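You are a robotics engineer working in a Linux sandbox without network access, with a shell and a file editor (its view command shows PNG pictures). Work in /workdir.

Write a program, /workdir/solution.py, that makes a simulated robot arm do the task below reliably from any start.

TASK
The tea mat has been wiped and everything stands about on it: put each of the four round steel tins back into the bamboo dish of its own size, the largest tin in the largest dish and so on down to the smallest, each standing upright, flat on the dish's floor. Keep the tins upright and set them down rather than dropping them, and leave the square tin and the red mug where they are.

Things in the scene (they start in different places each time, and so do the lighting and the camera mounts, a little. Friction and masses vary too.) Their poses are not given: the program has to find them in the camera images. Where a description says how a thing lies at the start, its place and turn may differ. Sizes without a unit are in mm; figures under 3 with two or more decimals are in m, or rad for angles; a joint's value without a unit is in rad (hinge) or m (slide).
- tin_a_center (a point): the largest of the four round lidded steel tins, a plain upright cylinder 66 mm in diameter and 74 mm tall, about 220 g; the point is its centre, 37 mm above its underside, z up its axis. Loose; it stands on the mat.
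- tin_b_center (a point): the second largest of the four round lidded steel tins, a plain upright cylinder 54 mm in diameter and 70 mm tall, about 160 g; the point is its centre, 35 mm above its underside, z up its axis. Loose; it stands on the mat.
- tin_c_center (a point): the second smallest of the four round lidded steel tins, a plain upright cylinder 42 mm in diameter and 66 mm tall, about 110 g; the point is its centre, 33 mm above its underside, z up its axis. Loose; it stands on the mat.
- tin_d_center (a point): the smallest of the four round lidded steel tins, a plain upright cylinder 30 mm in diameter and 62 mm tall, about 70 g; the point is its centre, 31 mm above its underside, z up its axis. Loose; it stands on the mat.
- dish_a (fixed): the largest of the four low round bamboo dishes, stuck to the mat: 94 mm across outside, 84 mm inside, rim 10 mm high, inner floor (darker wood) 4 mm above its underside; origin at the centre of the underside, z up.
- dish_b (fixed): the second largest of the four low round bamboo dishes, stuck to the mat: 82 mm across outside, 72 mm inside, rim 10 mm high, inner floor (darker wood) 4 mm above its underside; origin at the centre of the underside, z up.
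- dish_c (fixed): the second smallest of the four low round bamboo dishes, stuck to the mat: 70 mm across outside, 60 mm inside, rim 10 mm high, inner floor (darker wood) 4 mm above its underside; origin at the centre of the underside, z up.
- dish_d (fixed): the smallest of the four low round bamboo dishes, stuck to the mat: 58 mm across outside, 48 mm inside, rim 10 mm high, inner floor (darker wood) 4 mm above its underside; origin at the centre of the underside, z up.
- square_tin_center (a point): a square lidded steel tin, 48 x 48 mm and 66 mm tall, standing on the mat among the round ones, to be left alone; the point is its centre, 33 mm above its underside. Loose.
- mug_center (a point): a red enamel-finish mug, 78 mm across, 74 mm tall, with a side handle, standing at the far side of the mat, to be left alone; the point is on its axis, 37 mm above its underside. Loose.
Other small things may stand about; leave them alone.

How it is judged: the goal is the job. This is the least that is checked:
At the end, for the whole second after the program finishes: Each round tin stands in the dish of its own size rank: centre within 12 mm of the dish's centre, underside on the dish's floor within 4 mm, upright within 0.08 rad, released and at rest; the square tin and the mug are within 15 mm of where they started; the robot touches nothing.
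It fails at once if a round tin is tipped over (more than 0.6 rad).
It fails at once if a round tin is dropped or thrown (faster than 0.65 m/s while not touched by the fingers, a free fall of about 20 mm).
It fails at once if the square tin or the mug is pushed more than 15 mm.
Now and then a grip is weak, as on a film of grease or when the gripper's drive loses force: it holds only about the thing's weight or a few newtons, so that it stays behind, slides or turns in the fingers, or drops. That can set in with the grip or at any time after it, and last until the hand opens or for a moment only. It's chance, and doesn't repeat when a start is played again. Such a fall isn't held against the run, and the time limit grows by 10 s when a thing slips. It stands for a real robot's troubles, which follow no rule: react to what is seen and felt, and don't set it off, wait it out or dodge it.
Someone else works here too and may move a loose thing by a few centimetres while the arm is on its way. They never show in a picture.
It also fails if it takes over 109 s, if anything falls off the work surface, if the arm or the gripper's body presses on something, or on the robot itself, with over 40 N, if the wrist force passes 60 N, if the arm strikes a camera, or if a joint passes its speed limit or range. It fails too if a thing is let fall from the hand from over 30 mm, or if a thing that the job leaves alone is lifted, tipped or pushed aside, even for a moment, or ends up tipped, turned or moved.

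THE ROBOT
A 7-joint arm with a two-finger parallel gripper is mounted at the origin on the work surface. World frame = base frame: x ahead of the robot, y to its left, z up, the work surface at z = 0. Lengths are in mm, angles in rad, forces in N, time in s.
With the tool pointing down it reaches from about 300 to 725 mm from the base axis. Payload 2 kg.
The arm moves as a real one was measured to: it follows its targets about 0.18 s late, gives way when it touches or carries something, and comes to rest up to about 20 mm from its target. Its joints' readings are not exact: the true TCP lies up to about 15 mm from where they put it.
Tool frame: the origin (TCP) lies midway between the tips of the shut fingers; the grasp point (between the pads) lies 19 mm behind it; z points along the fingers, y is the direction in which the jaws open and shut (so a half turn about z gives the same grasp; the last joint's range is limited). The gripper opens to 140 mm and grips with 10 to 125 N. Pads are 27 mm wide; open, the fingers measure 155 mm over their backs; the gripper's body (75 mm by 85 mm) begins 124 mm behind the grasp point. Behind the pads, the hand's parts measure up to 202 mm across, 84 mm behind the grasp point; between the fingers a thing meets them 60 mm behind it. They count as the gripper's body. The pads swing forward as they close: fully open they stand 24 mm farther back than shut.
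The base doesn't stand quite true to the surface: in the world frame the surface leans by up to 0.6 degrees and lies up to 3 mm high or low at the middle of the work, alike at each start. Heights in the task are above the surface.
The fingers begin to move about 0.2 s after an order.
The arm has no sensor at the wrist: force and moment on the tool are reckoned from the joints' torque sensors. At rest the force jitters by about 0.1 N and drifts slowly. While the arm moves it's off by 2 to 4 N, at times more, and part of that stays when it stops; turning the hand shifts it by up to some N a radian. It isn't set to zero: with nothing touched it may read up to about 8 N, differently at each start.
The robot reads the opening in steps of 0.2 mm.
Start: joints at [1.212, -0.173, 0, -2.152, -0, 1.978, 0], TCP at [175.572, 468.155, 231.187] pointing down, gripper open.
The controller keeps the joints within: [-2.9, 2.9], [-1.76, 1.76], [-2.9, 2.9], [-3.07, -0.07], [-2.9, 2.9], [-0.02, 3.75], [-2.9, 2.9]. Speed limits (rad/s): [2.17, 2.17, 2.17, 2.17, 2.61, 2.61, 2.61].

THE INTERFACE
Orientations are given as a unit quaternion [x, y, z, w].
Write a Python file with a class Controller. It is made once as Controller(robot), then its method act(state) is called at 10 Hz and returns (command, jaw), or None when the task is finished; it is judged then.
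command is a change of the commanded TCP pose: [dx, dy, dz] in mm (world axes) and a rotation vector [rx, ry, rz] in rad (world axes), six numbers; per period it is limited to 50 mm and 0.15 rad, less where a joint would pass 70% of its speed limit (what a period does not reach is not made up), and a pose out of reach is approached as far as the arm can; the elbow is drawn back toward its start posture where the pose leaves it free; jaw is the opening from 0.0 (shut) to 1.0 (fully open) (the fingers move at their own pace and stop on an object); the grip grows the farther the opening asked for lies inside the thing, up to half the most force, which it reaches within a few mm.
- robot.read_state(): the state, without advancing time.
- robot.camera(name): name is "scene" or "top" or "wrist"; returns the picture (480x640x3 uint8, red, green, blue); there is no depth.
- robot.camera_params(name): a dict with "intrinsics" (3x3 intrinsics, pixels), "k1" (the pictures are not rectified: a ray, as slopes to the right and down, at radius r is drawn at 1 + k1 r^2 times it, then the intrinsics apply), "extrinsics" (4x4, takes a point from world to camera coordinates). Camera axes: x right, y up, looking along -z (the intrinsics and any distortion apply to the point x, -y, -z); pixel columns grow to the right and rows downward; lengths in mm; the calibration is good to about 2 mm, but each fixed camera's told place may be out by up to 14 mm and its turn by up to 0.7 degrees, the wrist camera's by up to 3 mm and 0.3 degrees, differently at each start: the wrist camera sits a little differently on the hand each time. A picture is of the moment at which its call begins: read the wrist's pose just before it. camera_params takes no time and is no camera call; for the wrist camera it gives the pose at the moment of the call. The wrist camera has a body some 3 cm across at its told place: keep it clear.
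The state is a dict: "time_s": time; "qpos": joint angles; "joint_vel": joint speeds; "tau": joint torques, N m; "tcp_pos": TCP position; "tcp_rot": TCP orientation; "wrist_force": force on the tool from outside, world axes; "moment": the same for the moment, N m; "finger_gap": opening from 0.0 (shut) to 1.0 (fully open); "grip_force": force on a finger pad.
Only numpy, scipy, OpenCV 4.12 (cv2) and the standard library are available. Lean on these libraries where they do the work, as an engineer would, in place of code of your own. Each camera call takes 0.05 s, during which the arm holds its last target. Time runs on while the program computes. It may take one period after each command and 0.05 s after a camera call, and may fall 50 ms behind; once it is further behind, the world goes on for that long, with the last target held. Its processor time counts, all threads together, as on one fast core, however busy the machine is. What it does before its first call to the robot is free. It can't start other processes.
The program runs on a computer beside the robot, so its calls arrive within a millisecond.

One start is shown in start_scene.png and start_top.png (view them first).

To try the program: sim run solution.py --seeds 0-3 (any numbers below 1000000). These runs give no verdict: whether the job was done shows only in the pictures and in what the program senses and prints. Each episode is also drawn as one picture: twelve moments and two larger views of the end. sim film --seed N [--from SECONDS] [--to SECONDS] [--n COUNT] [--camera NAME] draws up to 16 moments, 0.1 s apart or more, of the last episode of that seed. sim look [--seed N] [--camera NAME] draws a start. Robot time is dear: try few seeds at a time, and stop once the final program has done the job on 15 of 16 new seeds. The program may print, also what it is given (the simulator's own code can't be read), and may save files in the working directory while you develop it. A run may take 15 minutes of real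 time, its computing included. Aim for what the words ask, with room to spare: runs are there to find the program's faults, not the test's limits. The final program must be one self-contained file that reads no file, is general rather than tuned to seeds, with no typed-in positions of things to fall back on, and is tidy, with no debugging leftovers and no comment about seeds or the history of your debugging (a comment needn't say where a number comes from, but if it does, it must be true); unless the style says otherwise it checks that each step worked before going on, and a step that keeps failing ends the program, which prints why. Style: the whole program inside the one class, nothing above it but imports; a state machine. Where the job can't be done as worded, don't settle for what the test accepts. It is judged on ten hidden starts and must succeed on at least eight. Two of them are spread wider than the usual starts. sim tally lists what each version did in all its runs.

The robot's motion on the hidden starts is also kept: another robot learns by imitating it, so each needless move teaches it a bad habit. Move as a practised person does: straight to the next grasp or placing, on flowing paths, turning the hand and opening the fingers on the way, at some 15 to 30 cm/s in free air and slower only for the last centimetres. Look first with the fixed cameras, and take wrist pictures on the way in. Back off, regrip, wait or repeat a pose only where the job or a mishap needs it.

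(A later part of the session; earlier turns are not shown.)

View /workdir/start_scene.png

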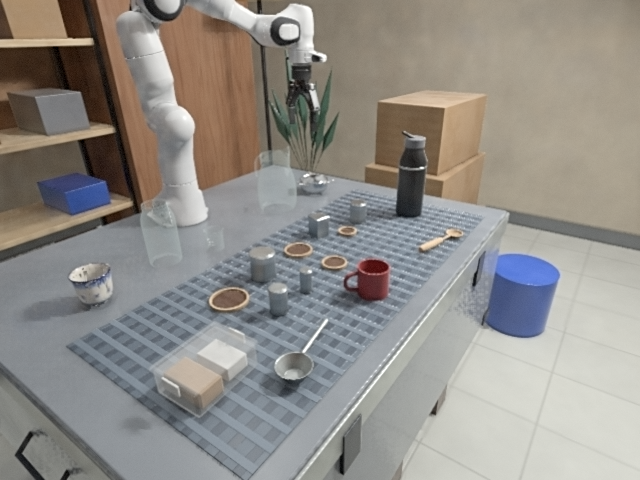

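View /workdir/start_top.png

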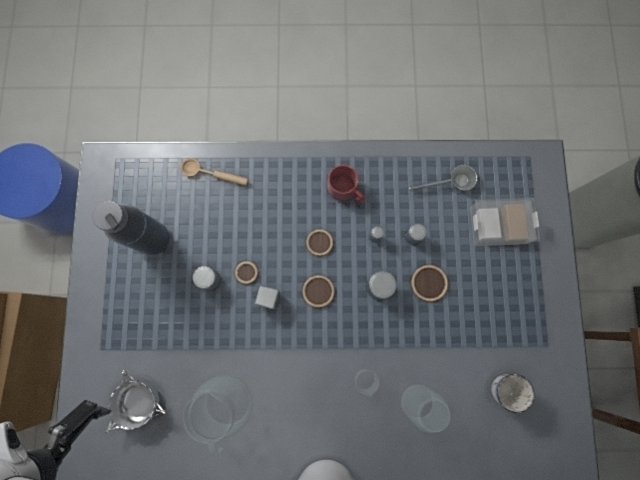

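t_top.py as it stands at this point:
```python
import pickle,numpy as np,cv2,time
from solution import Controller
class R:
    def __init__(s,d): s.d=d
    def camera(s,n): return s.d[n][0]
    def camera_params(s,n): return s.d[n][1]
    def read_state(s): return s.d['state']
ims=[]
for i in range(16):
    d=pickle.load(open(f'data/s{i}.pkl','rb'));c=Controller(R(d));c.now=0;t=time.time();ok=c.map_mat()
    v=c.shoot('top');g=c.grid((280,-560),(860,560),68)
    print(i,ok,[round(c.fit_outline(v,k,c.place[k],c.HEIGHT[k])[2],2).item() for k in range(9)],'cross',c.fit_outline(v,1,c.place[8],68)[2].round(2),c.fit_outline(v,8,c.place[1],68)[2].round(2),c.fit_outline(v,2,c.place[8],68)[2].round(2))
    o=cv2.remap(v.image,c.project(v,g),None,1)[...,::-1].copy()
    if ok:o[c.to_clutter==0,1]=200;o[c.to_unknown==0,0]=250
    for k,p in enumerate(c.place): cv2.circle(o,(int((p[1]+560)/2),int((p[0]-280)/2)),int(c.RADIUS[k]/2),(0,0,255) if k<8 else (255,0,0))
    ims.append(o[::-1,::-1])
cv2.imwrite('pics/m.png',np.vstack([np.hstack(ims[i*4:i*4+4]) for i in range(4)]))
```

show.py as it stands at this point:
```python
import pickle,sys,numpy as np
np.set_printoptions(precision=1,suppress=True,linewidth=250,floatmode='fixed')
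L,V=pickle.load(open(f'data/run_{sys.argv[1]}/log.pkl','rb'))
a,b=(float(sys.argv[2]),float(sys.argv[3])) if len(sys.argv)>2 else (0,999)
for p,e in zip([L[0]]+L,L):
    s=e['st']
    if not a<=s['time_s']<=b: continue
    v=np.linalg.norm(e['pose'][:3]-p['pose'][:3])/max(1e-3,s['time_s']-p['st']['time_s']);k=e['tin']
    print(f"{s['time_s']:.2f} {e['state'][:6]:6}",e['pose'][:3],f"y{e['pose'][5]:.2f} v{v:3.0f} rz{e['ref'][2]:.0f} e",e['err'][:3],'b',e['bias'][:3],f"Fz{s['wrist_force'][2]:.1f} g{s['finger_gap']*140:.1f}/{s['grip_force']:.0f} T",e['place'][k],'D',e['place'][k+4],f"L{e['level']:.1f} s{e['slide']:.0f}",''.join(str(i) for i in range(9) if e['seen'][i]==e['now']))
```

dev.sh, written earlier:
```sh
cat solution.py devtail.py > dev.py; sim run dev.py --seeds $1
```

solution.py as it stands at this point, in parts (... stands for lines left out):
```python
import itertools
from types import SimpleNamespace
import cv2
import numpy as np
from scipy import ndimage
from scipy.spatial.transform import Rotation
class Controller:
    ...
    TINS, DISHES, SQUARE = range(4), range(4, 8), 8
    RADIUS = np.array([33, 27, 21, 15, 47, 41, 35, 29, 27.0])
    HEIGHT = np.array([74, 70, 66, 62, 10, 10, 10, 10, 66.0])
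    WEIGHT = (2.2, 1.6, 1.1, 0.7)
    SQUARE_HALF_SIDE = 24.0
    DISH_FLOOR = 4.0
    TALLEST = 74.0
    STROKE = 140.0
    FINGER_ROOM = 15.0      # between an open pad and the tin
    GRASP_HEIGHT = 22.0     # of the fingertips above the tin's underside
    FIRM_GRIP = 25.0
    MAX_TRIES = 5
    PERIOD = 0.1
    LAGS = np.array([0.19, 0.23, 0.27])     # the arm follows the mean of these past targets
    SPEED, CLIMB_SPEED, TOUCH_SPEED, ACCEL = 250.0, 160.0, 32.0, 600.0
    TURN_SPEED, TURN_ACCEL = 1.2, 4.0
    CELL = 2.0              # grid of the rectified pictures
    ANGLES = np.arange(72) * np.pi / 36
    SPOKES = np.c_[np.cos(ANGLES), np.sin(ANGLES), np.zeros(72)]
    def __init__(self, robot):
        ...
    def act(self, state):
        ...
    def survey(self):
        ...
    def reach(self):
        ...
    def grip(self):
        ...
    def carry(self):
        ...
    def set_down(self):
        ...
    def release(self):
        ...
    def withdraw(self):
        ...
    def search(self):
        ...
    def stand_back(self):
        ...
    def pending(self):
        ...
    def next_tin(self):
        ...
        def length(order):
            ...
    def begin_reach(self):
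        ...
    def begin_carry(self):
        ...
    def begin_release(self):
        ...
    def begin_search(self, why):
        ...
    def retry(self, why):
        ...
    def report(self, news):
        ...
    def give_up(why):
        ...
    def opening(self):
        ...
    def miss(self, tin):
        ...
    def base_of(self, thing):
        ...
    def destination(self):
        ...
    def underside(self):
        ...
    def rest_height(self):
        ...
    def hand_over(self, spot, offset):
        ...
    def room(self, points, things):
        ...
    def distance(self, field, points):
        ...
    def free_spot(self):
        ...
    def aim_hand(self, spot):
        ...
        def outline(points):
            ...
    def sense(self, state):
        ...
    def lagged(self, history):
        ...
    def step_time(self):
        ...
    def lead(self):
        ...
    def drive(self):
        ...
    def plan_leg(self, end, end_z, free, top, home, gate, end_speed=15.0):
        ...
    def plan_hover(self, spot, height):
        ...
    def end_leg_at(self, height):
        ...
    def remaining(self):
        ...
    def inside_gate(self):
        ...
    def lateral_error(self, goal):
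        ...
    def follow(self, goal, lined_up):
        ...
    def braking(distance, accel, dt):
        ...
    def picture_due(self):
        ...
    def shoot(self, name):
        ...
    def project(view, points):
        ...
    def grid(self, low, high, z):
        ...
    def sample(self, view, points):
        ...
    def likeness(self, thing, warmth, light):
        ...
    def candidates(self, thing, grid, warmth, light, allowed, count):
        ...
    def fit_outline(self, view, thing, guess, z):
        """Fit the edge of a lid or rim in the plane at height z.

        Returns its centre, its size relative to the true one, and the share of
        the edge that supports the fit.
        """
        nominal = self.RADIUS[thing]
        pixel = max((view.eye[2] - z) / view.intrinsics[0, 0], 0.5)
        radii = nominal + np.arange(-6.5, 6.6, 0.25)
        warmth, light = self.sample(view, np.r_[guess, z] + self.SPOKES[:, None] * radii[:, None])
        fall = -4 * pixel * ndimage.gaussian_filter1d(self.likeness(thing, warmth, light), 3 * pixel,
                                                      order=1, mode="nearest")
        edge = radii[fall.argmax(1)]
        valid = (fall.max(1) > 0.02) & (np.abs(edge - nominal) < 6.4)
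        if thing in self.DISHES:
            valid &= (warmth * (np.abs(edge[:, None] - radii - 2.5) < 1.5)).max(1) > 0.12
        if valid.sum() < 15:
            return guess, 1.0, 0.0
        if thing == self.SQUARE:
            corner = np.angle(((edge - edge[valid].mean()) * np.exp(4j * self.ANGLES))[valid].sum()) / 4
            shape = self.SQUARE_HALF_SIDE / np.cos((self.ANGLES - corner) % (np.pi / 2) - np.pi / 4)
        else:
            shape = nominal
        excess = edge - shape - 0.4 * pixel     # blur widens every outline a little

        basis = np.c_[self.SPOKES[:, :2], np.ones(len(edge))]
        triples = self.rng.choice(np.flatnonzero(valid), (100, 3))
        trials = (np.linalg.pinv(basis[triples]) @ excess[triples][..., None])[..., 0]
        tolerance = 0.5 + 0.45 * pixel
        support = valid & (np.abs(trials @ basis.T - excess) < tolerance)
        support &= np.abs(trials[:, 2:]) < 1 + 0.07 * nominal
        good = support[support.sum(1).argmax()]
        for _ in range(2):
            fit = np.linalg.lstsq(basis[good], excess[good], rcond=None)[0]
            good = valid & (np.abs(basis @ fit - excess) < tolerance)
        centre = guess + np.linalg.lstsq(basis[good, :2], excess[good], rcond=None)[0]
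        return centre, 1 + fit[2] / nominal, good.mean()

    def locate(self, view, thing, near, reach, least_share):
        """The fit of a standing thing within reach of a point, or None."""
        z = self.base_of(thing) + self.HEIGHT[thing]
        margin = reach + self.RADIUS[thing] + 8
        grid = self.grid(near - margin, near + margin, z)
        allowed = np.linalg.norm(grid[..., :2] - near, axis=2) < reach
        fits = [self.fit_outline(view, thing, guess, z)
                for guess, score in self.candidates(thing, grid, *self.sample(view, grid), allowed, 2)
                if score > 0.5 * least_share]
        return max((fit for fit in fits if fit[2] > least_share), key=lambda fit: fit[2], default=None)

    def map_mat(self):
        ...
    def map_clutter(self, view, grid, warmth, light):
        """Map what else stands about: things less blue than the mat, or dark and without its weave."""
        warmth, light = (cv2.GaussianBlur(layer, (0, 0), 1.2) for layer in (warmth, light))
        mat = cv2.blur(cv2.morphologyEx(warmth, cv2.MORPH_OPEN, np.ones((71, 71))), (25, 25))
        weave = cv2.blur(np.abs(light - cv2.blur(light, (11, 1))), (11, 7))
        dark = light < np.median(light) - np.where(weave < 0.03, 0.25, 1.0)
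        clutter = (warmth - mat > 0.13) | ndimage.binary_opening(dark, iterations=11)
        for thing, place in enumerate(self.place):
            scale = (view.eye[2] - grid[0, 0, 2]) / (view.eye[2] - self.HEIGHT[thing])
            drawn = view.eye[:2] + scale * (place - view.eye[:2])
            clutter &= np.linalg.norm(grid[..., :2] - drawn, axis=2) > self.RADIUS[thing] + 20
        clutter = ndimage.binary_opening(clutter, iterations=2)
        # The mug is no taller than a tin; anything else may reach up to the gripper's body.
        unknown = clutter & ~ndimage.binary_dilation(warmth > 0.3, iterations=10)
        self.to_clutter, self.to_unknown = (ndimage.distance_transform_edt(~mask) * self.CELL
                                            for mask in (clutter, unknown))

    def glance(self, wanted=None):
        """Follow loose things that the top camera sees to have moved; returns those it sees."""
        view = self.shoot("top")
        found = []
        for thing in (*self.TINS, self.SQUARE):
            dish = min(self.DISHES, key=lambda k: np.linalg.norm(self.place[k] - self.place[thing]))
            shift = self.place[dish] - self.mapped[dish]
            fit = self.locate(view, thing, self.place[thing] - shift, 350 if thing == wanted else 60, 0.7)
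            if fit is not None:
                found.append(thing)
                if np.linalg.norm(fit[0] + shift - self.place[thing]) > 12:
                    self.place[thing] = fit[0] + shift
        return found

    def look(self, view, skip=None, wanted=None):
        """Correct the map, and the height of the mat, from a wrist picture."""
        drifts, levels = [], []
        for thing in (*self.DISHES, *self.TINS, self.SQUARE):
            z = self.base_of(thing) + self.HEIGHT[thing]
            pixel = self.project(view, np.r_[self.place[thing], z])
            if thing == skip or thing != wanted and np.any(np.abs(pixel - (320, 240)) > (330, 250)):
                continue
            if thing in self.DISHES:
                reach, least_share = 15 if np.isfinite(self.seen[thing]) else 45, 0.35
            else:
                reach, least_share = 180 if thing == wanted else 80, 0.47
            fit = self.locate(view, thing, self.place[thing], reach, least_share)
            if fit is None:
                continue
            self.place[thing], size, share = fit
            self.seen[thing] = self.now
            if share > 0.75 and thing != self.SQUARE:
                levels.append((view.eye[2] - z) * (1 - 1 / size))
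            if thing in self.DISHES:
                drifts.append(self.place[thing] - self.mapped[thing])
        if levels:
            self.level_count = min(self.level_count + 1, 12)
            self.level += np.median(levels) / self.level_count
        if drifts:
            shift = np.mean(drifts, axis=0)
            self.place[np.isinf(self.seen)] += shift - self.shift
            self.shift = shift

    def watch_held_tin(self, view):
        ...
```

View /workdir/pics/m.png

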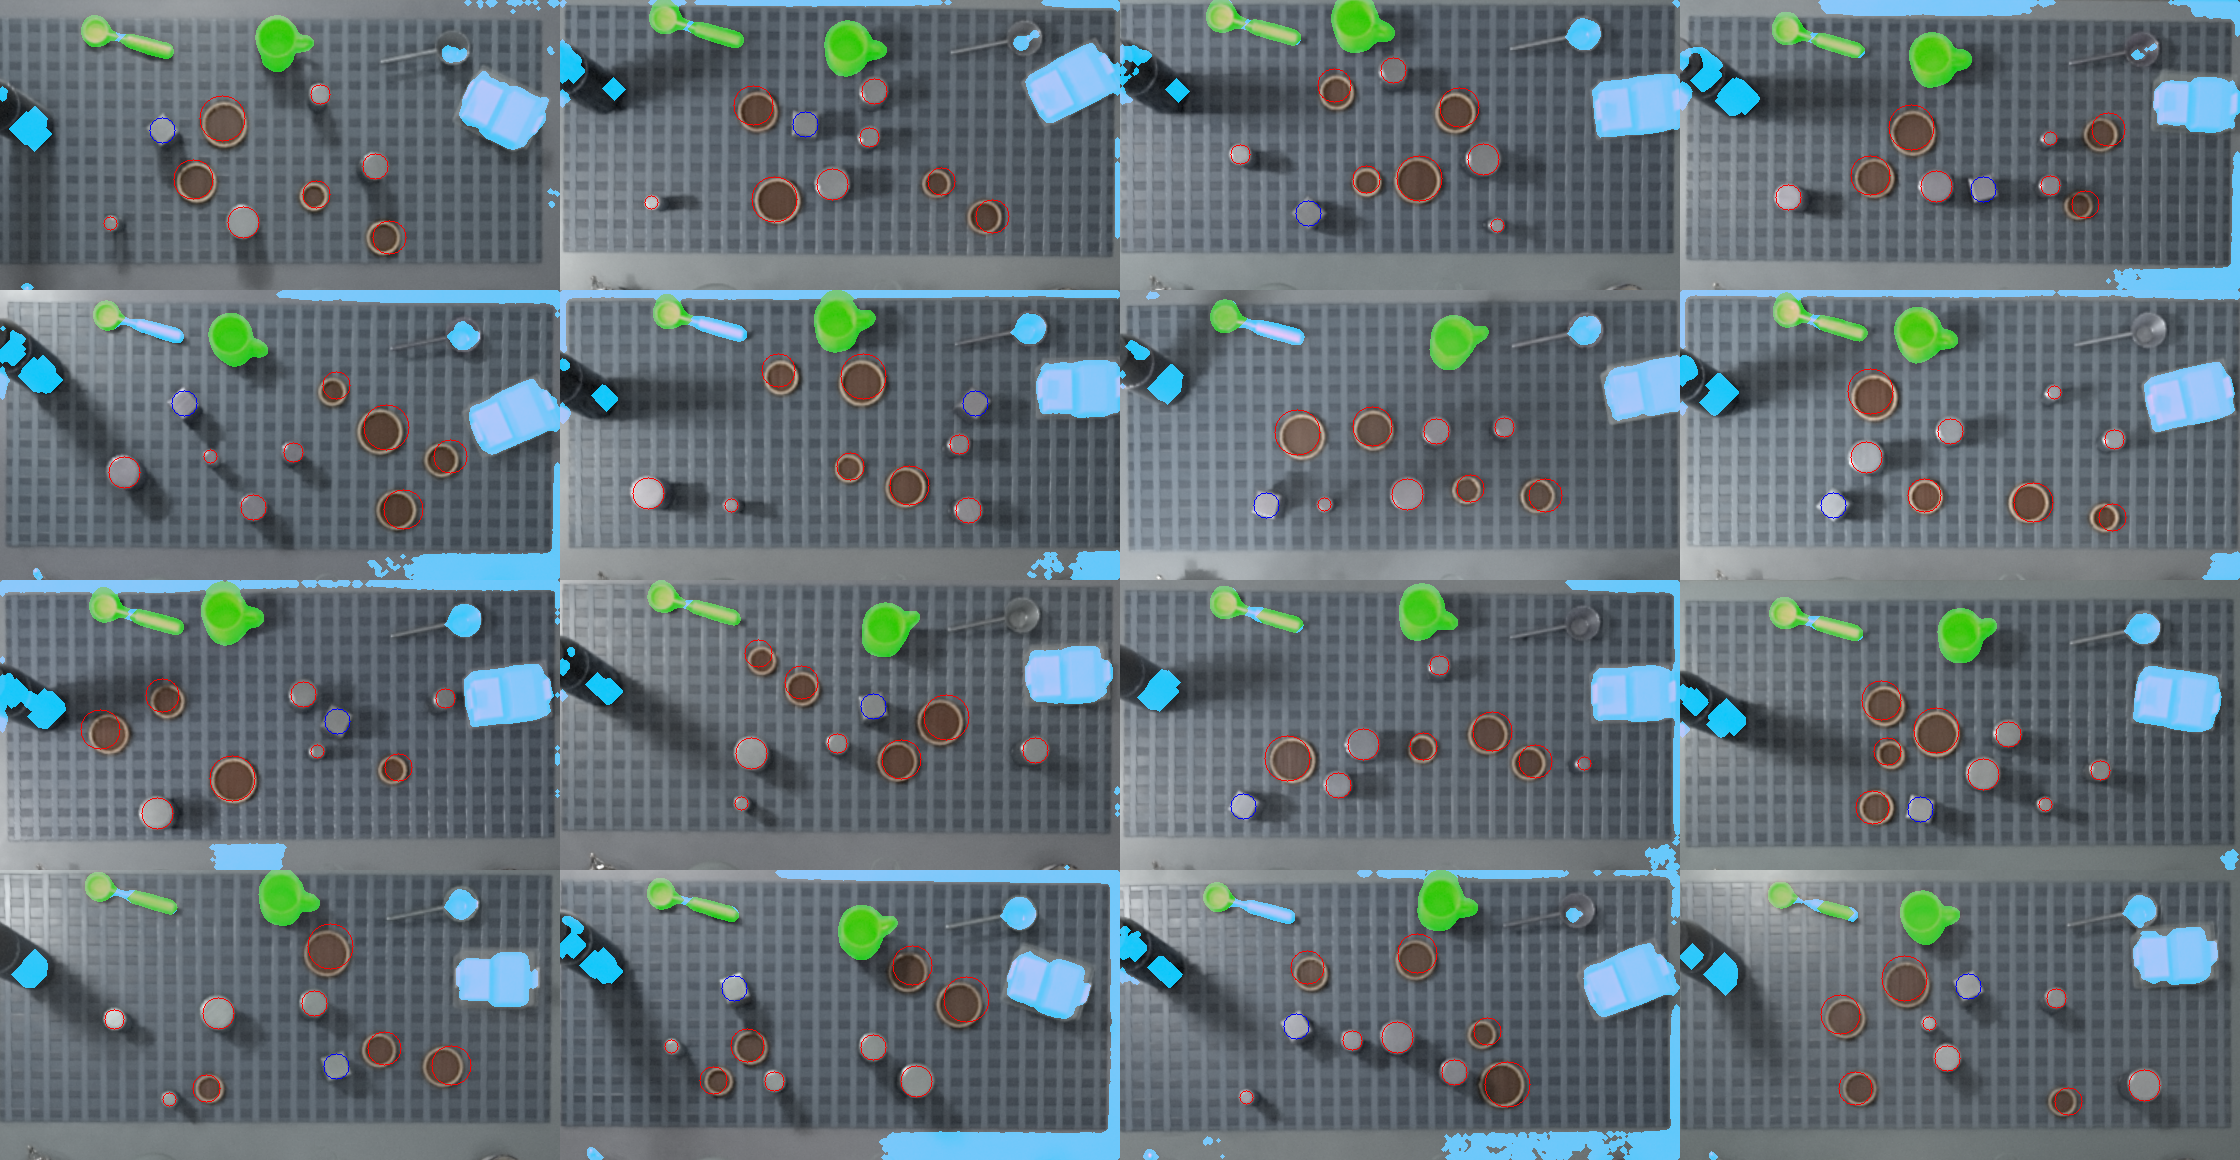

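```bash
cd /workdir; cat > ed.py <<'E'
class Ed:
    def __enter__(s): s.s=open('/workdir/solution.py').read(); return s.rep
    def rep(s,a,b):
        assert s.s.count(a)==1,(s.s.count(a),a)
        s.s=s.s.replace(a,b)
    def __exit__(s,t,*a):
        if t is None: open('/workdir/solution.py','w').write(s.s)
E
python3 - <<'E'
from ed import Ed
with Ed() as rep:
    rep('''        tolerance = 0.5 + 0.45 * pixel
''','''        tolerance, size_tolerance = 0.5 + 0.45 * pixel, 1 + 0.06 * nominal
''')
    rep("< 1 + 0.07 * nominal","< size_tolerance")
    rep("1 + fit[2] / nominal, good.mean()","1 + fit[2] / nominal, good.mean() * (abs(fit[2]) < size_tolerance)")
    rep("    def locate(self, view, thing, near, reach, least_share):\n        \"\"\"The fit of a standing thing within reach of a point, or None.\"\"\"\n",
        "    def locate(self, view, thing, places, reach, least_share):\n        \"\"\"The fit of a standing thing within reach of its place and clear of the others', or None.\"\"\"\n        near = places[thing]\n")
    rep('''axis=2) < reach
''','''axis=2) < reach
        if thing not in self.DISHES:
            for other in {*self.TINS, self.SQUARE} - {thing}:
                allowed &= np.linalg.norm(grid[..., :2] - places[other], axis=2) > 22
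''')
    rep("self.locate(view, thing, self.place[thing] - shift,","self.locate(view, thing, self.place - shift,")
    rep("self.locate(view, thing, self.place[thing], reach","self.locate(view, thing, self.place, reach")
    rep("| ndimage.binary_opening(dark, iterations=11)","| bulk")
    rep("        clutter = (warmth - mat","        bulk = ndimage.binary_dilation(ndimage.binary_erosion(dark, iterations=10), iterations=19)\n        clutter = (warmth - mat")
E
python3 t_top.py | cut -d']' -f2 | tr '\n' ' '; sh dev.sh 1,5,6,7
```

```text
 cross 0.0 0.54 0.0  cross 0.51 0.44 0.0  cross 0.53 0.0 0.0  cross 0.54 0.5 0.0  cross 0.57 0.54 0.0  cross 0.0 0.51 0.0  cross 0.47 0.53 0.0  cross 0.56 0.0 0.0  cross 0.54 0.0 0.0  cross 0.49 0.61 0.0  cross 0.44 0.53 0.0  cross 0.49 0.53 0.0  cross 0.57 0.56 0.0  cross 0.5 0.53 0.0  cross 0.46 0.47 0.0  cross 0.53 0.54 0.0 seed 1: ran (32.62 s, 0.23 s of it while the program computed)
  peaks (forces smoothed over 0.04 s; joint_speed as a share of its limit): {'wrist_N': 11.5, 'joint_speed': 0.45}
  printed:
    /workdir/data/run_c1acd0
      3.8 s: tin d stays behind
      4.3 s: tin d is not in its dish yet
     11.3 s: tin d stands 2.6 mm from its dish's centre
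     17.8 s: tin b stands 3.8 mm from its dish's centre
     23.5 s: tin a stands 5.0 mm from its dish's centre
     30.2 s: tin c stands 5.4 mm from its dish's centre
    all four tins stand in their dishes
seed 5: ran (31.4 s, 0.25 s of it while the program computed)
  peaks (forces smoothed over 0.04 s; joint_speed as a share of its limit): {'wrist_N': 10.17, 'joint_speed': 0.42}
  printed:
    /workdir/data/run_ccaf73
      8.3 s: tin a stands 2.4 mm from its dish's centre
     15.6 s: tin b stands 0.6 mm from its dish's centre
     22.6 s: tin d stands 3.4 mm from its dish's centre
     29.1 s: tin c stands 1.6 mm from its dish's centre
    all four tins stand in their dishes
seed 6: ran (27.72 s, 0.22 s of it while the program computed)
  peaks (forces smoothed over 0.04 s; joint_speed as a share of its limit): {'wrist_N': 9.09, 'joint_speed': 0.41}
  printed:
    /workdir/data/run_429708
      7.8 s: tin d stands 1.1 mm from its dish's centre
     13.4 s: tin c stands 3.9 mm from its dish's centre
     19.5 s: tin b stands 2.2 mm from its dish's centre
     25.4 s: tin a stands 3.0 mm from its dish's centre
    all four tins stand in their dishes
seed 7: ran (30.28 s, 0.23 s of it while the program computed)
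  peaks (forces smoothed over 0.04 s; joint_speed as a share of its limit): {'wrist_N': 10.04, 'joint_speed': 0.45}
  printed:
    /workdir/data/run_8d9a00
      7.0 s: tin a stands 1.7 mm from its dish's centre
     13.4 s: tin d stands 0.6 mm from its dish's centre
     20.8 s: tin c stands 6.6 mm from its dish's centre
     27.9 s: tin b stands 4.9 mm from its dish's centre
    all four tins stand in their dishes
seed 1 drawn, picture: /workdir/pics/film_27_1.png
seed 5 drawn, picture: /workdir/pics/film_27_5.png
seed 6 drawn, picture: /workdir/pics/film_27_6.png
seed 7 drawn, picture: /workdir/pics/film_27_7.png
4 run
```

```bash
cd /workdir; python3 show.py c1acd0 2.5 5.5; python3 show.py c1acd0 24 30.3; python3 show.py 8d9a00 18 21
```

```text
2.52 reach  [436.9 318.4  81.4] y1.22 v163 rz39 e [-1.4  1.7  0.9] b [-2.9  2.0  3.3] Fz-1.1 g60.0/0 T [434.6 321.8] D [494.7 -96.7] L-4.2 s0 
2.62 reach  [435.9 319.2  67.7] y1.22 v138 rz27 e [-0.6  1.3 -0.5] b [-2.9  2.2  3.1] Fz-0.4 g60.0/0 T [433.5 323.1] D [491.8 -95.3] L-4.3 s0 35
2.77 reach  [434.2 320.5  48.5] y1.22 v129 rz22 e [ 0.4  1.2 -0.7] b [-2.7  2.5  2.9] Fz-1.3 g60.0/0 T [433.5 323.1] D [491.8 -95.3] L-4.3 s0 
2.88 reach  [433.8 321.3  39.1] y1.22 v 94 rz22 e [ 0.6  0.7 -1.5] b [-2.5  2.6  2.6] Fz-0.4 g60.0/0 T [433.3 324.2] D [491.8 -95.3] L-4.3 s0 3
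3.02 reach  [433.4 322.4  28.2] y1.22 v 73 rz22 e [ 0.2  0.6 -2.0] b [-2.6  2.7  2.1] Fz-0.1 g60.0/0 T [433.3 324.2] D [491.8 -95.3] L-4.3 s0 
3.12 grip   [433.3 322.6  24.7] y1.22 v 35 rz22 e [ 0.2  0.7 -2.4] b [-2.6  2.7  2.1] Fz-0.3 g60.0/0 T [433.3 324.2] D [491.8 -95.3] L-4.3 s0 
3.23 grip   [433.3 323.2  24.0] y1.22 v  9 rz22 e [ 0.1  0.8 -1.9] b [-2.6  2.7  2.1] Fz0.1 g60.0/0 T [433.3 324.2] D [491.8 -95.3] L-4.3 s0 
3.33 grip   [433.4 323.8  23.9] y1.22 v  6 rz22 e [-0.0  0.5 -1.9] b [-2.6  2.7  2.1] Fz0.5 g37.6/0 T [433.3 324.2] D [491.8 -95.3] L-4.3 s0 
3.42 grip   [434.0 324.9  24.7] y1.22 v 15 rz22 e [-0.7 -0.6 -2.7] b [-2.6  2.7  2.1] Fz-0.5 g27.9/61 T [433.3 324.2] D [491.8 -95.3] L-4.3 s0 
3.52 carry  [433.6 324.9  24.3] y1.22 v  6 rz35 e [-0.3 -0.6 -2.3] b [-2.7  2.5  1.6] Fz0.1 g27.9/61 T [437.9 323.0] D [491.8 -95.3] L-4.3 s0 
3.67 carry  [433.7 324.9  24.3] y1.21 v  1 rz50 e [-0.4 -0.6 -2.3] b [-2.8  2.3  1.1] Fz0.2 g27.9/62 T [438.0 323.0] D [491.8 -95.3] L-4.3 s0 
3.77 carry  [434.1 325.3  25.3] y1.21 v 12 rz50 e [-0.8 -1.1 -0.9] b [-3.0  2.1  1.1] Fz-3.4 g29.5/10 T [438.4 323.4] D [491.8 -95.3] L-4.3 s0 
3.92 releas [435.7 328.1  35.3] y1.21 v 70 rz50 e [-2.4 -3.9  3.6] b [-3.0  2.1  1.1] Fz-2.1 g27.5/65 T [438.4 323.4] D [491.8 -95.3] L-4.3 s0 
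4.03 releas [435.7 329.3  42.9] y1.21 v 77 rz50 e [-2.4 -5.1  6.6] b [-3.0  2.1  1.1] Fz-2.1 g27.5/65 T [438.4 323.4] D [491.8 -95.3] L-4.3 s0 
4.12 releas [435.1 329.5  46.7] y1.21 v 39 rz50 e [-1.8 -5.2  3.8] b [-3.0  2.1  1.1] Fz-2.3 g49.9/0 T [438.4 323.4] D [491.8 -95.3] L-4.3 s0 
4.22 releas [434.3 329.2  47.7] y1.21 v 13 rz50 e [-1.0 -5.0  2.8] b [-3.0  2.1  1.1] Fz-2.6 g60.0/0 T [432.7 342.1] D [491.8 -95.3] L-4.3 s0 3
4.38 reach  [433.1 328.7  46.9] y1.21 v 10 rz56 e [ 0.2 -4.4  3.6] b [-3.0  0.1  2.2] Fz-2.4 g60.0/0 T [432.7 342.1] D [491.8 -95.3] L-4.3 s0 
4.47 reach  [432.7 328.6  46.6] y1.21 v  5 rz79 e [ 0.6 -4.3  3.9] b [-2.8 -0.7  2.8] Fz-2.6 g60.0/0 T [441.4 324.1] D [491.8 -95.3] L-4.3 s0 3
4.62 reach  [431.7 327.7  48.4] y1.21 v 15 rz95 e [ 1.6 -3.5  3.7] b [-2.2 -1.3  3.5] Fz-3.1 g60.0/0 T [441.4 324.1] D [491.8 -95.3] L-4.3 s0 
4.72 reach  [429.9 325.7  54.9] y1.21 v 69 rz75 e [ 3.4 -1.5  5.2] b [-1.3 -1.3  4.4] Fz-4.7 g60.0/0 T [441.7 323.9] D [491.8 -95.3] L-4.3 s0 3
4.88 reach  [430.4 325.5  78.2] y1.22 v155 rz60 e [ 3.4 -1.1  4.0] b [-0.3 -1.6  5.2] Fz0.3 g60.0/0 T [441.7 323.9] D [491.8 -95.3] L-4.3 s0 
4.97 reach  [434.0 327.7  88.1] y1.22 v108 rz41 e [ 1.4 -2.6  2.0] b [-0.5 -2.3  5.3] Fz0.9 g60.0/0 T [442.0 322.0] D [492.1 -95.7] L-3.7 s0 35
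5.12 reach  [432.9 324.6  78.8] y1.22 v 65 rz31 e [ 4.3  0.9 -7.0] b [ 1.2 -1.5  2.9] Fz1.6 g60.0/0 T [442.0 322.0] D [492.1 -95.7] L-3.7 s0 
5.22 reach  [433.4 323.1  65.9] y1.21 v131 rz20 e [ 4.0  2.1 -8.2] b [ 2.0 -0.9  1.6] Fz1.3 g60.0/0 T [441.4 322.9] D [492.1 -95.7] L-3.8 s0 3
5.38 reach  [435.5 321.8  42.8] y1.21 v155 rz18 e [ 2.1  1.9 -3.5] b [ 2.0 -0.5  1.4] Fz0.0 g60.0/0 T [441.4 322.9] D [492.1 -95.7] L-3.8 s0 
5.47 reach  [436.2 321.5  30.5] y1.21 v123 rz18 e [ 1.3  2.3 -0.5] b [ 2.2 -0.1  1.6] Fz-0.1 g60.0/0 T [441.1 324.4] D [492.1 -95.7] L-3.8 s0 3
24.12 reach  [644.3  91.6  65.9] y1.22 v157 rz120 e [-5.3 -1.3  2.9] b [-4.9  4.5  3.9] Fz-2.2 g95.9/0 T [ 691.9 -108.3] D [ 397.0 -245.7] L4.5 s0 
24.23 reach  [642.1  91.1  84.0] y1.22 v183 rz130 e [-2.8 -1.9  1.3] b [-4.9  4.1  4.0] Fz-2.3 g95.9/0 T [ 691.9 -108.3] D [ 397.0 -245.7] L4.4 s0 01458
24.38 reach  [639.5  84.4 111.9] y1.21 v192 rz131 e [ 2.1 -4.3 -2.2] b [-3.4  2.5  3.1] Fz-0.9 g95.9/0 T [ 691.9 -108.3] D [ 397.0 -245.7] L4.4 s0 
24.48 reach  [640.9  71.3 124.6] y1.21 v183 rz131 e [ 4.8 -7.7 -3.4] b [-2.3  0.6  2.5] Fz-1.5 g95.9/0 T [ 691.9 -108.3] D [ 397.0 -245.7] L4.4 s0 0145
24.62 reach  [647.6  35.1 134.1] y1.20 v254 rz131 e [ 6.3 -3.7 -4.5] b [-0.4  0.4  1.5] Fz-0.7 g72.0/0 T [ 691.9 -108.3] D [ 397.0 -245.7] L4.4 s0 
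24.73 reach  [652.1   8.9 135.9] y1.20 v266 rz126 e [ 7.8 -1.1 -4.6] b [1.2 0.6 0.8] Fz-0.2 g72.0/0 T [ 689.8 -109.7] D [ 397.0 -245.7] L4.5 s0 1245
24.88 reach  [661.7 -31.8 134.5] y1.20 v279 rz118 e [ 7.2  3.8 -3.1] b [3.1 2.4 0.3] Fz0.2 g72.0/0 T [ 689.8 -109.7] D [ 397.0 -245.7] L4.5 s0 
24.98 reach  [668.0 -54.2 131.4] y1.20 v235 rz97 e [ 6.4  3.0 -1.0] b [4.1 2.7 0.4] Fz-1.3 g72.0/0 T [ 689.5 -108.1] D [ 397.0 -245.7] L3.8 s0 2357
25.12 reach  [678.4 -85.0 122.7] y1.20 v224 rz81 e [2.5 1.5 1.6] b [4.1 2.6 1.0] Fz0.6 g72.0/0 T [ 689.5 -108.1] D [ 397.0 -245.7] L3.8 s0 
25.23 reach  [683.6 -97.9 112.8] y1.20 v171 rz60 e [0.6 0.3 2.3] b [4.0 2.6 1.4] Fz1.6 g72.0/0 T [ 689.3 -106.5] D [ 397.0 -245.7] L3.8 s0 2357
25.38 reach  [ 684.1 -107.1   89.6] y1.20 v166 rz48 e [2.3 0.6 4.2] b [5.0 2.9 2.4] Fz-1.5 g72.0/0 T [ 689.3 -106.5] D [ 397.0 -245.7] L3.8 s0 
25.48 reach  [ 684.8 -107.9   74.4] y1.20 v153 rz35 e [1.6 1.1 4.0] b [5.3 3.2 3.0] Fz-0.4 g72.0/0 T [ 689.5 -105.5] D [ 397.0 -245.7] L3.7 s0 27
25.62 reach  [ 687.5 -106.9   54.0] y1.21 v137 rz29 e [-1.2  1.4  3.6] b [4.3 3.6 3.7] Fz-1.3 g72.0/0 T [ 689.5 -105.5] D [ 397.0 -245.7] L3.7 s0 
25.73 reach  [ 689.3 -106.2   44.5] y1.21 v 97 rz26 e [-2.9  0.9  2.0] b [3.6 3.7 3.9] Fz-0.4 g72.0/0 T [ 689.5 -103.9] D [ 397.0 -245.7] L3.5 s0 2
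25.88 reach  [ 690.8 -104.9   33.6] y1.21 v 74 rz26 e [-4.3  0.5 -0.1] b [2.3 3.8 3.6] Fz-0.8 g72.0/0 T [ 689.5 -103.9] D [ 397.0 -245.7] L3.5 s0 
25.98 grip   [ 690.7 -104.0   30.0] y1.21 v 37 rz26 e [-4.2 -0.0 -1.5] b [2.3 3.8 3.6] Fz-0.9 g72.0/0 T [ 689.5 -103.9] D [ 397.0 -245.7] L3.5 s0 
26.07 grip   [ 690.9 -103.2   28.6] y1.21 v 17 rz26 e [-4.4  0.1 -1.6] b [2.3 3.8 3.6] Fz-0.7 g72.0/0 T [ 689.5 -103.9] D [ 397.0 -245.7] L3.5 s0 
26.18 grip   [ 691.1 -102.5   27.8] y1.21 v 10 rz26 e [-4.6 -0.2 -1.3] b [2.3 3.8 3.6] Fz-1.3 g49.7/0 T [ 689.5 -103.9] D [ 397.0 -245.7] L3.5 s0 
26.27 grip   [ 692.6 -102.3   29.9] y1.21 v 26 rz26 e [-6.0 -0.4 -3.4] b [2.3 3.8 3.6] Fz-1.6 g40.2/62 T [ 689.5 -103.9] D [ 397.0 -245.7] L3.5 s0 
26.38 carry  [ 691.9 -101.9   29.4] y1.21 v  9 rz40 e [-5.4 -0.9 -2.9] b [0.5 3.5 3.0] Fz-2.9 g40.2/62 T [ 695.3 -105.1] D [ 397.0 -245.7] L3.5 s0 
26.52 carry  [ 690.9 -101.3   28.4] y1.21 v 10 rz55 e [-4.4 -1.5 -1.9] b [-0.7  2.9  2.6] Fz-2.7 g40.2/62 T [ 694.3 -104.5] D [ 397.0 -245.7] L3.5 s0 
26.62 carry  [ 691.4 -101.3   30.0] y1.21 v 17 rz79 e [-4.8 -1.4 -1.1] b [-1.4  2.7  2.5] Fz-3.9 g40.2/62 T [ 694.7 -104.5] D [ 397.0 -245.7] L3.5 s0 
26.77 carry  [ 692.1 -101.8   42.0] y1.21 v 80 rz96 e [-5.5 -0.9  1.4] b [-3.1  2.6  3.1] Fz-3.3 g40.2/62 T [ 695.4 -105.1] D [ 397.0 -245.7] L3.5 s0 
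26.88 carry  [ 692.1 -102.0   55.8] y1.21 v138 rz120 e [-5.5 -0.8  2.5] b [-4.2  2.5  3.5] Fz-4.2 g40.2/62 T [ 695.4 -105.2] D [ 397.0 -245.7] L3.5 s0 
27.02 carry  [ 689.6 -101.5   84.4] y1.21 v192 rz129 e [-3.3 -1.3 -1.8] b [-4.6  2.0  2.7] Fz-2.9 g40.2/62 T [ 693.0 -104.7] D [ 397.0 -245.7] L3.5 s0 
27.12 carry  [ 684.8 -102.1  102.3] y1.21 v185 rz135 e [-1.4 -2.1 -2.9] b [-4.6  1.5  2.2] Fz-2.8 g40.2/62 T [ 688.2 -105.4] D [ 397.0 -245.7] L3.5 s0 7
27.27 carry  [ 667.4 -107.8  124.3] y1.20 v191 rz136 e [ 0.3 -4.0 -3.1] b [-4.3  0.1  1.6] Fz-2.9 g40.2/62 T [ 670.7 -111.1] D [ 397.0 -245.7] L3.5 s0 
27.38 carry  [ 649.2 -114.7  132.1] y1.20 v209 rz136 e [-0.1 -5.9 -2.5] b [-4.4 -1.3  1.2] Fz-2.6 g40.2/62 T [ 652.6 -118.0] D [ 397.0 -245.7] L3.5 s0 357
27.52 carry  [ 610.5 -130.0  136.1] y1.20 v279 rz136 e [ 6.7 -5.8 -1.0] b [-1.4 -2.8  1.2] Fz-1.8 g40.2/62 T [ 613.8 -133.3] D [ 397.0 -245.7] L3.5 s0 
27.62 carry  [ 587.4 -141.3  136.4] y1.20 v257 rz136 e [ 7.3 -5.3 -0.5] b [ 0.0 -3.7  1.1] Fz-1.5 g40.2/62 T [ 590.7 -144.6] D [ 397.0 -245.7] L2.1 s0 37
27.77 carry  [ 552.1 -160.1  134.9] y1.20 v266 rz136 e [ 8.5 -2.7  1.0] b [ 2.2 -4.0  1.5] Fz-1.1 g40.2/62 T [ 555.5 -163.4] D [ 397.0 -245.7] L2.1 s0 
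27.88 carry  [ 531.4 -170.9  134.4] y1.20 v234 rz135 e [ 6.6 -2.7  1.5] b [ 3.2 -4.5  1.8] Fz-2.6 g40.2/62 T [ 534.7 -174.2] D [ 396.3 -246.5] L2.6 s0 367
28.02 carry  [ 498.3 -187.8  134.1] y1.20 v248 rz131 e [ 5.7 -2.1  1.8] b [ 4.6 -5.1  2.2] Fz-1.6 g40.2/62 T [ 501.6 -191.0] D [ 396.3 -246.5] L2.6 s0 
28.12 carry  [ 478.0 -197.9  134.3] y1.21 v226 rz119 e [ 3.4 -2.8  1.4] b [ 4.9 -5.7  2.3] Fz-1.6 g40.2/62 T [ 481.4 -201.1] D [ 396.8 -247.0] L2.9 s0 6
28.27 carry  [ 446.4 -215.0  132.5] y1.21 v240 rz107 e [ 1.9 -1.7  1.2] b [ 5.2 -6.0  2.5] Fz-1.4 g40.2/62 T [ 449.7 -218.3] D [ 396.8 -247.0] L2.9 s0 
28.38 carry  [ 430.2 -224.9  128.8] y1.21 v193 rz83 e [-1.3 -1.3  0.2] b [ 4.5 -6.1  2.5] Fz-0.6 g40.2/62 T [ 433.5 -228.1] D [ 397.4 -247.1] L3.1 s0 6
28.52 carry  [ 410.6 -238.8  115.2] y1.21 v184 rz68 e [-4.8  1.0  1.1] b [ 2.6 -5.5  2.8] Fz-1.5 g40.2/62 T [ 413.9 -242.1] D [ 397.4 -247.1] L3.1 s0 
28.62 carry  [ 404.1 -244.0  103.9] y1.21 v140 rz51 e [-6.8  2.0 -0.7] b [ 1.1 -5.0  2.6] Fz-0.9 g40.2/62 T [ 407.5 -247.3] D [ 397.6 -246.7] L3.1 s0 6
28.77 carry  [ 398.4 -245.7   82.2] y1.21 v150 rz48 e [-4.2  1.9 -2.0] b [ 0.5 -4.6  2.0] Fz-2.0 g40.2/62 T [ 401.8 -248.9] D [ 397.6 -246.7] L3.1 s0 
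28.88 carry  [ 396.6 -245.5   69.0] y1.21 v133 rz40 e [-2.5  1.7 -2.8] b [ 0.3 -4.3  1.5] Fz-1.8 g40.2/62 T [ 400.0 -248.8] D [ 398.4 -245.6] L3.1 s0 6
29.02 set_do [ 393.9 -245.3   53.3] y1.22 v106 rz37 e [ 0.3  1.9 -2.6] b [ 0.8 -3.7  1.5] Fz-1.8 g40.2/62 T [ 400.0 -248.8] D [ 398.4 -245.6] L3.1 s0 
29.12 set_do [ 393.9 -245.5   48.0] y1.22 v 53 rz34 e [ 0.5  2.3 -1.2] b [ 0.9 -3.3  1.5] Fz-2.0 g40.2/62 T [ 400.0 -248.8] D [ 398.4 -245.6] L3.1 s0 
29.23 set_do [ 394.7 -245.3   44.1] y1.22 v 40 rz31 e [ 0.2  2.7 -2.0] b [ 0.8 -2.7  1.5] Fz-1.6 g40.2/62 T [ 400.0 -248.8] D [ 398.4 -245.6] L3.1 s0 
29.32 set_do [ 395.2 -244.9   40.9] y1.22 v 32 rz28 e [-0.2  2.5 -2.6] b [ 0.7 -2.3  1.5] Fz-1.4 g40.2/62 T [ 400.0 -248.8] D [ 398.4 -245.6] L3.1 s0 
29.43 set_do [ 395.3 -244.6   38.0] y1.22 v 29 rz24 e [-0.3  2.2 -2.9] b [ 0.6 -1.9  1.5] Fz-1.0 g40.2/62 T [ 400.0 -248.8] D [ 398.4 -245.6] L3.1 s0 
29.52 set_do [ 395.1 -244.5   35.1] y1.22 v 29 rz21 e [-0.1  2.1 -3.2] b [ 0.7 -1.5  1.5] Fz-0.4 g40.2/62 T [ 400.0 -248.8] D [ 398.4 -245.6] L3.1 s0 
29.62 set_do [ 394.7 -244.6   32.1] y1.22 v 30 rz18 e [ 0.3  2.1 -3.4] b [ 0.8 -1.1  1.5] Fz-0.6 g40.2/62 T [ 400.0 -248.8] D [ 398.4 -245.6] L3.1 s0 
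29.73 set_do [ 394.4 -244.6   29.0] y1.22 v 31 rz15 e [ 0.7  2.2 -3.5] b [ 1.0 -0.7  1.5] Fz-0.7 g40.2/62 T [ 400.0 -248.8] D [ 398.4 -245.6] L3.1 s0 
29.82 set_do [ 394.8 -245.0   28.3] y1.22 v 10 rz28 e [ 0.2  2.6 -6.0] b [ 0.9 -0.2  0.0] Fz4.5 g40.2/63 T [ 398.2 -248.2] D [ 398.4 -245.6] L3.1 s0 
29.93 releas [ 394.8 -245.0   28.2] y1.22 v  0 rz28 e [ 0.2  2.6 -9.2] b [ 0.9 -0.2  0.0] Fz5.8 g40.2/63 T [ 398.2 -248.2] D [ 398.4 -245.6] L3.1 s0 
30.02 releas [ 394.9 -245.0   28.3] y1.22 v  1 rz28 e [  0.2   2.6 -11.9] b [ 0.9 -0.2  0.0] Fz2.7 g40.2/63 T [ 398.2 -248.2] D [ 398.4 -245.6] L3.1 s0 
30.12 releas [ 394.2 -244.1   27.7] y1.22 v 13 rz28 e [ 0.8  1.7 -3.9] b [ 0.9 -0.2  0.0] Fz0.0 g62.5/0 T [ 397.1 -249.6] D [ 399.0 -244.5] L3.1 s0 
18.08 carry  [ 621.6 -111.4  135.1] y-1.24 v215 rz137 e [ 3.9 -1.0  1.5] b [ 2.8 -5.0  3.9] Fz-0.6 g40.0/62 T [ 618.7 -109.1] D [628.2 229.6] L3.8 s0 1
18.23 carry  [623.4 -74.5 135.8] y-1.23 v247 rz137 e [ 2.8 -0.3  0.8] b [ 3.4 -5.0  4.0] Fz-0.8 g40.0/62 T [620.5 -72.2] D [628.2 229.6] L3.8 s0 
18.33 carry  [624.2 -50.9 136.1] y-1.24 v236 rz137 e [2.4 1.0 0.5] b [ 3.8 -4.7  4.1] Fz-0.8 g40.0/62 T [621.3 -48.6] D [628.2 229.6] L3.8 s0 
18.48 carry  [625.5 -12.1 136.3] y-1.23 v259 rz137 e [ 1.6 -0.5  0.3] b [ 4.2 -5.0  4.1] Fz-1.7 g40.0/62 T [622.6  -9.8] D [628.2 229.6] L3.8 s0 
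18.58 carry  [625.7  11.5 136.4] y-1.24 v236 rz137 e [1.8 0.8 0.2] b [ 4.5 -4.7  4.2] Fz-0.8 g40.0/62 T [622.8  13.8] D [637.0 230.4] L3.8 s1 4
18.73 carry  [624.6  49.4 136.8] y-1.23 v253 rz137 e [ 3.5  0.2 -0.2] b [ 5.8 -4.6  4.1] Fz-1.0 g40.0/62 T [621.7  51.7] D [637.0 230.4] L3.8 s1 
18.83 carry  [624.3  72.1 137.8] y-1.23 v227 rz135 e [ 5.4  2.5 -1.2] b [ 7.1 -3.9  3.8] Fz-0.9 g40.0/62 T [621.4  74.4] D [639.6 226.9] L3.8 s0 46
18.98 carry  [628.6 110.0 140.1] y-1.23 v255 rz130 e [ 7.1  2.3 -3.5] b [ 9.3 -3.2  2.8] Fz-2.1 g40.0/62 T [625.7 112.3] D [639.6 226.9] L3.8 s0 
19.08 carry  [632.3 132.8 140.1] y-1.23 v231 rz117 e [ 4.8  3.6 -3.8] b [ 9.8 -2.5  2.2] Fz-1.6 g40.0/62 T [629.4 135.1] D [639.5 227.5] L4.1 s0 46
19.23 carry  [639.6 168.2 135.9] y-1.23 v242 rz104 e [ 0.5  1.3 -2.4] b [ 9.0 -2.5  1.9] Fz0.1 g40.0/62 T [636.7 170.5] D [639.5 227.5] L4.1 s0 
19.33 carry  [643.0 187.7 129.4] y-1.23 v209 rz80 e [-2.1  2.1 -1.1] b [ 8.4 -2.0  1.9] Fz0.3 g40.0/62 T [640.1 190.0] D [639.0 227.8] L4.5 s0 46
19.48 carry  [644.9 213.4 112.3] y-1.23 v206 rz66 e [-3.2  0.8  1.8] b [ 7.5 -1.9  2.5] Fz-0.5 g40.0/62 T [641.9 215.7] D [639.0 227.8] L4.5 s0 
19.58 carry  [643.1 222.5  97.8] y-1.23 v173 rz48 e [-1.3 -0.4  2.6] b [ 7.5 -2.2  3.0] Fz0.0 g40.0/62 T [640.2 224.8] D [638.3 229.1] L4.5 s0 56
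19.73 carry  [642.1 227.4  73.5] y-1.23 v165 rz40 e [-0.6 -2.4  3.7] b [ 7.6 -3.2  3.8] Fz-1.5 g40.0/62 T [639.2 229.7] D [638.3 229.1] L4.5 s0 
19.83 set_do [643.5 227.3  60.8] y-1.24 v128 rz37 e [-2.1 -2.0  2.7] b [ 6.9 -3.5  3.8] Fz-1.3 g40.0/62 T [639.2 229.7] D [638.3 229.1] L4.5 s0 
19.93 set_do [645.2 226.2  49.8] y-1.24 v112 rz34 e [-4.2 -0.1  2.0] b [ 5.7 -3.1  3.8] Fz-0.8 g40.0/62 T [639.2 229.7] D [638.3 229.1] L4.5 s0 
20.03 set_do [645.8 225.1  41.9] y-1.24 v 80 rz31 e [-5.0  1.3  1.0] b [ 4.6 -2.6  3.8] Fz-0.6 g40.0/62 T [639.2 229.7] D [638.3 229.1] L4.5 s0 
20.13 set_do [645.7 224.6  37.5] y-1.24 v 44 rz28 e [-4.9  1.7  0.6] b [ 3.8 -2.3  3.8] Fz-0.0 g40.0/62 T [639.2 229.7] D [638.3 229.1] L4.5 s0 
20.23 set_do [645.2 224.9  35.2] y-1.24 v 24 rz24 e [-4.4  1.4 -0.3] b [ 3.1 -2.1  3.8] Fz0.2 g40.0/62 T [639.2 229.7] D [638.3 229.1] L4.5 s0 
20.33 set_do [645.2 225.4  34.1] y-1.24 v 12 rz21 e [-4.4  1.0 -2.3] b [ 2.2 -2.0  3.8] Fz1.0 g40.0/62 T [639.2 229.7] D [638.3 229.1] L4.5 s0 
20.43 set_do [645.8 225.8  33.9] y-1.23 v  6 rz34 e [-5.0  0.6 -5.4] b [ 1.2 -1.9  0.0] Fz6.0 g40.0/62 T [642.9 228.1] D [638.3 229.1] L4.5 s0 
20.53 releas [646.2 225.9  33.9] y-1.23 v  4 rz34 e [-5.4  0.4 -8.6] b [ 1.2 -1.9  0.0] Fz7.1 g40.0/62 T [642.9 228.1] D [638.3 229.1] L4.5 s0 
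20.63 releas [646.1 226.0  34.0] y-1.23 v  1 rz34 e [ -5.3   0.4 -11.4] b [ 1.2 -1.9  0.0] Fz3.9 g40.0/62 T [642.9 228.1] D [638.3 229.1] L4.5 s0 
20.73 releas [644.8 225.5  32.1] y-1.23 v 24 rz34 e [-4.0  0.9 -2.4] b [ 1.2 -1.9  0.0] Fz1.8 g62.5/0 T [635.0 -55.5] D [573.0 354.2] L4.5 s0 
20.93 reach  [642.6 224.1  28.5] y-1.23 v 22 rz40 e [-1.8  2.3  5.4] b [ 0.2 -0.7  2.1] Fz1.3 g72.0/0 T [635.0 -55.5] D [573.0 354.2] L4.5 s0
```

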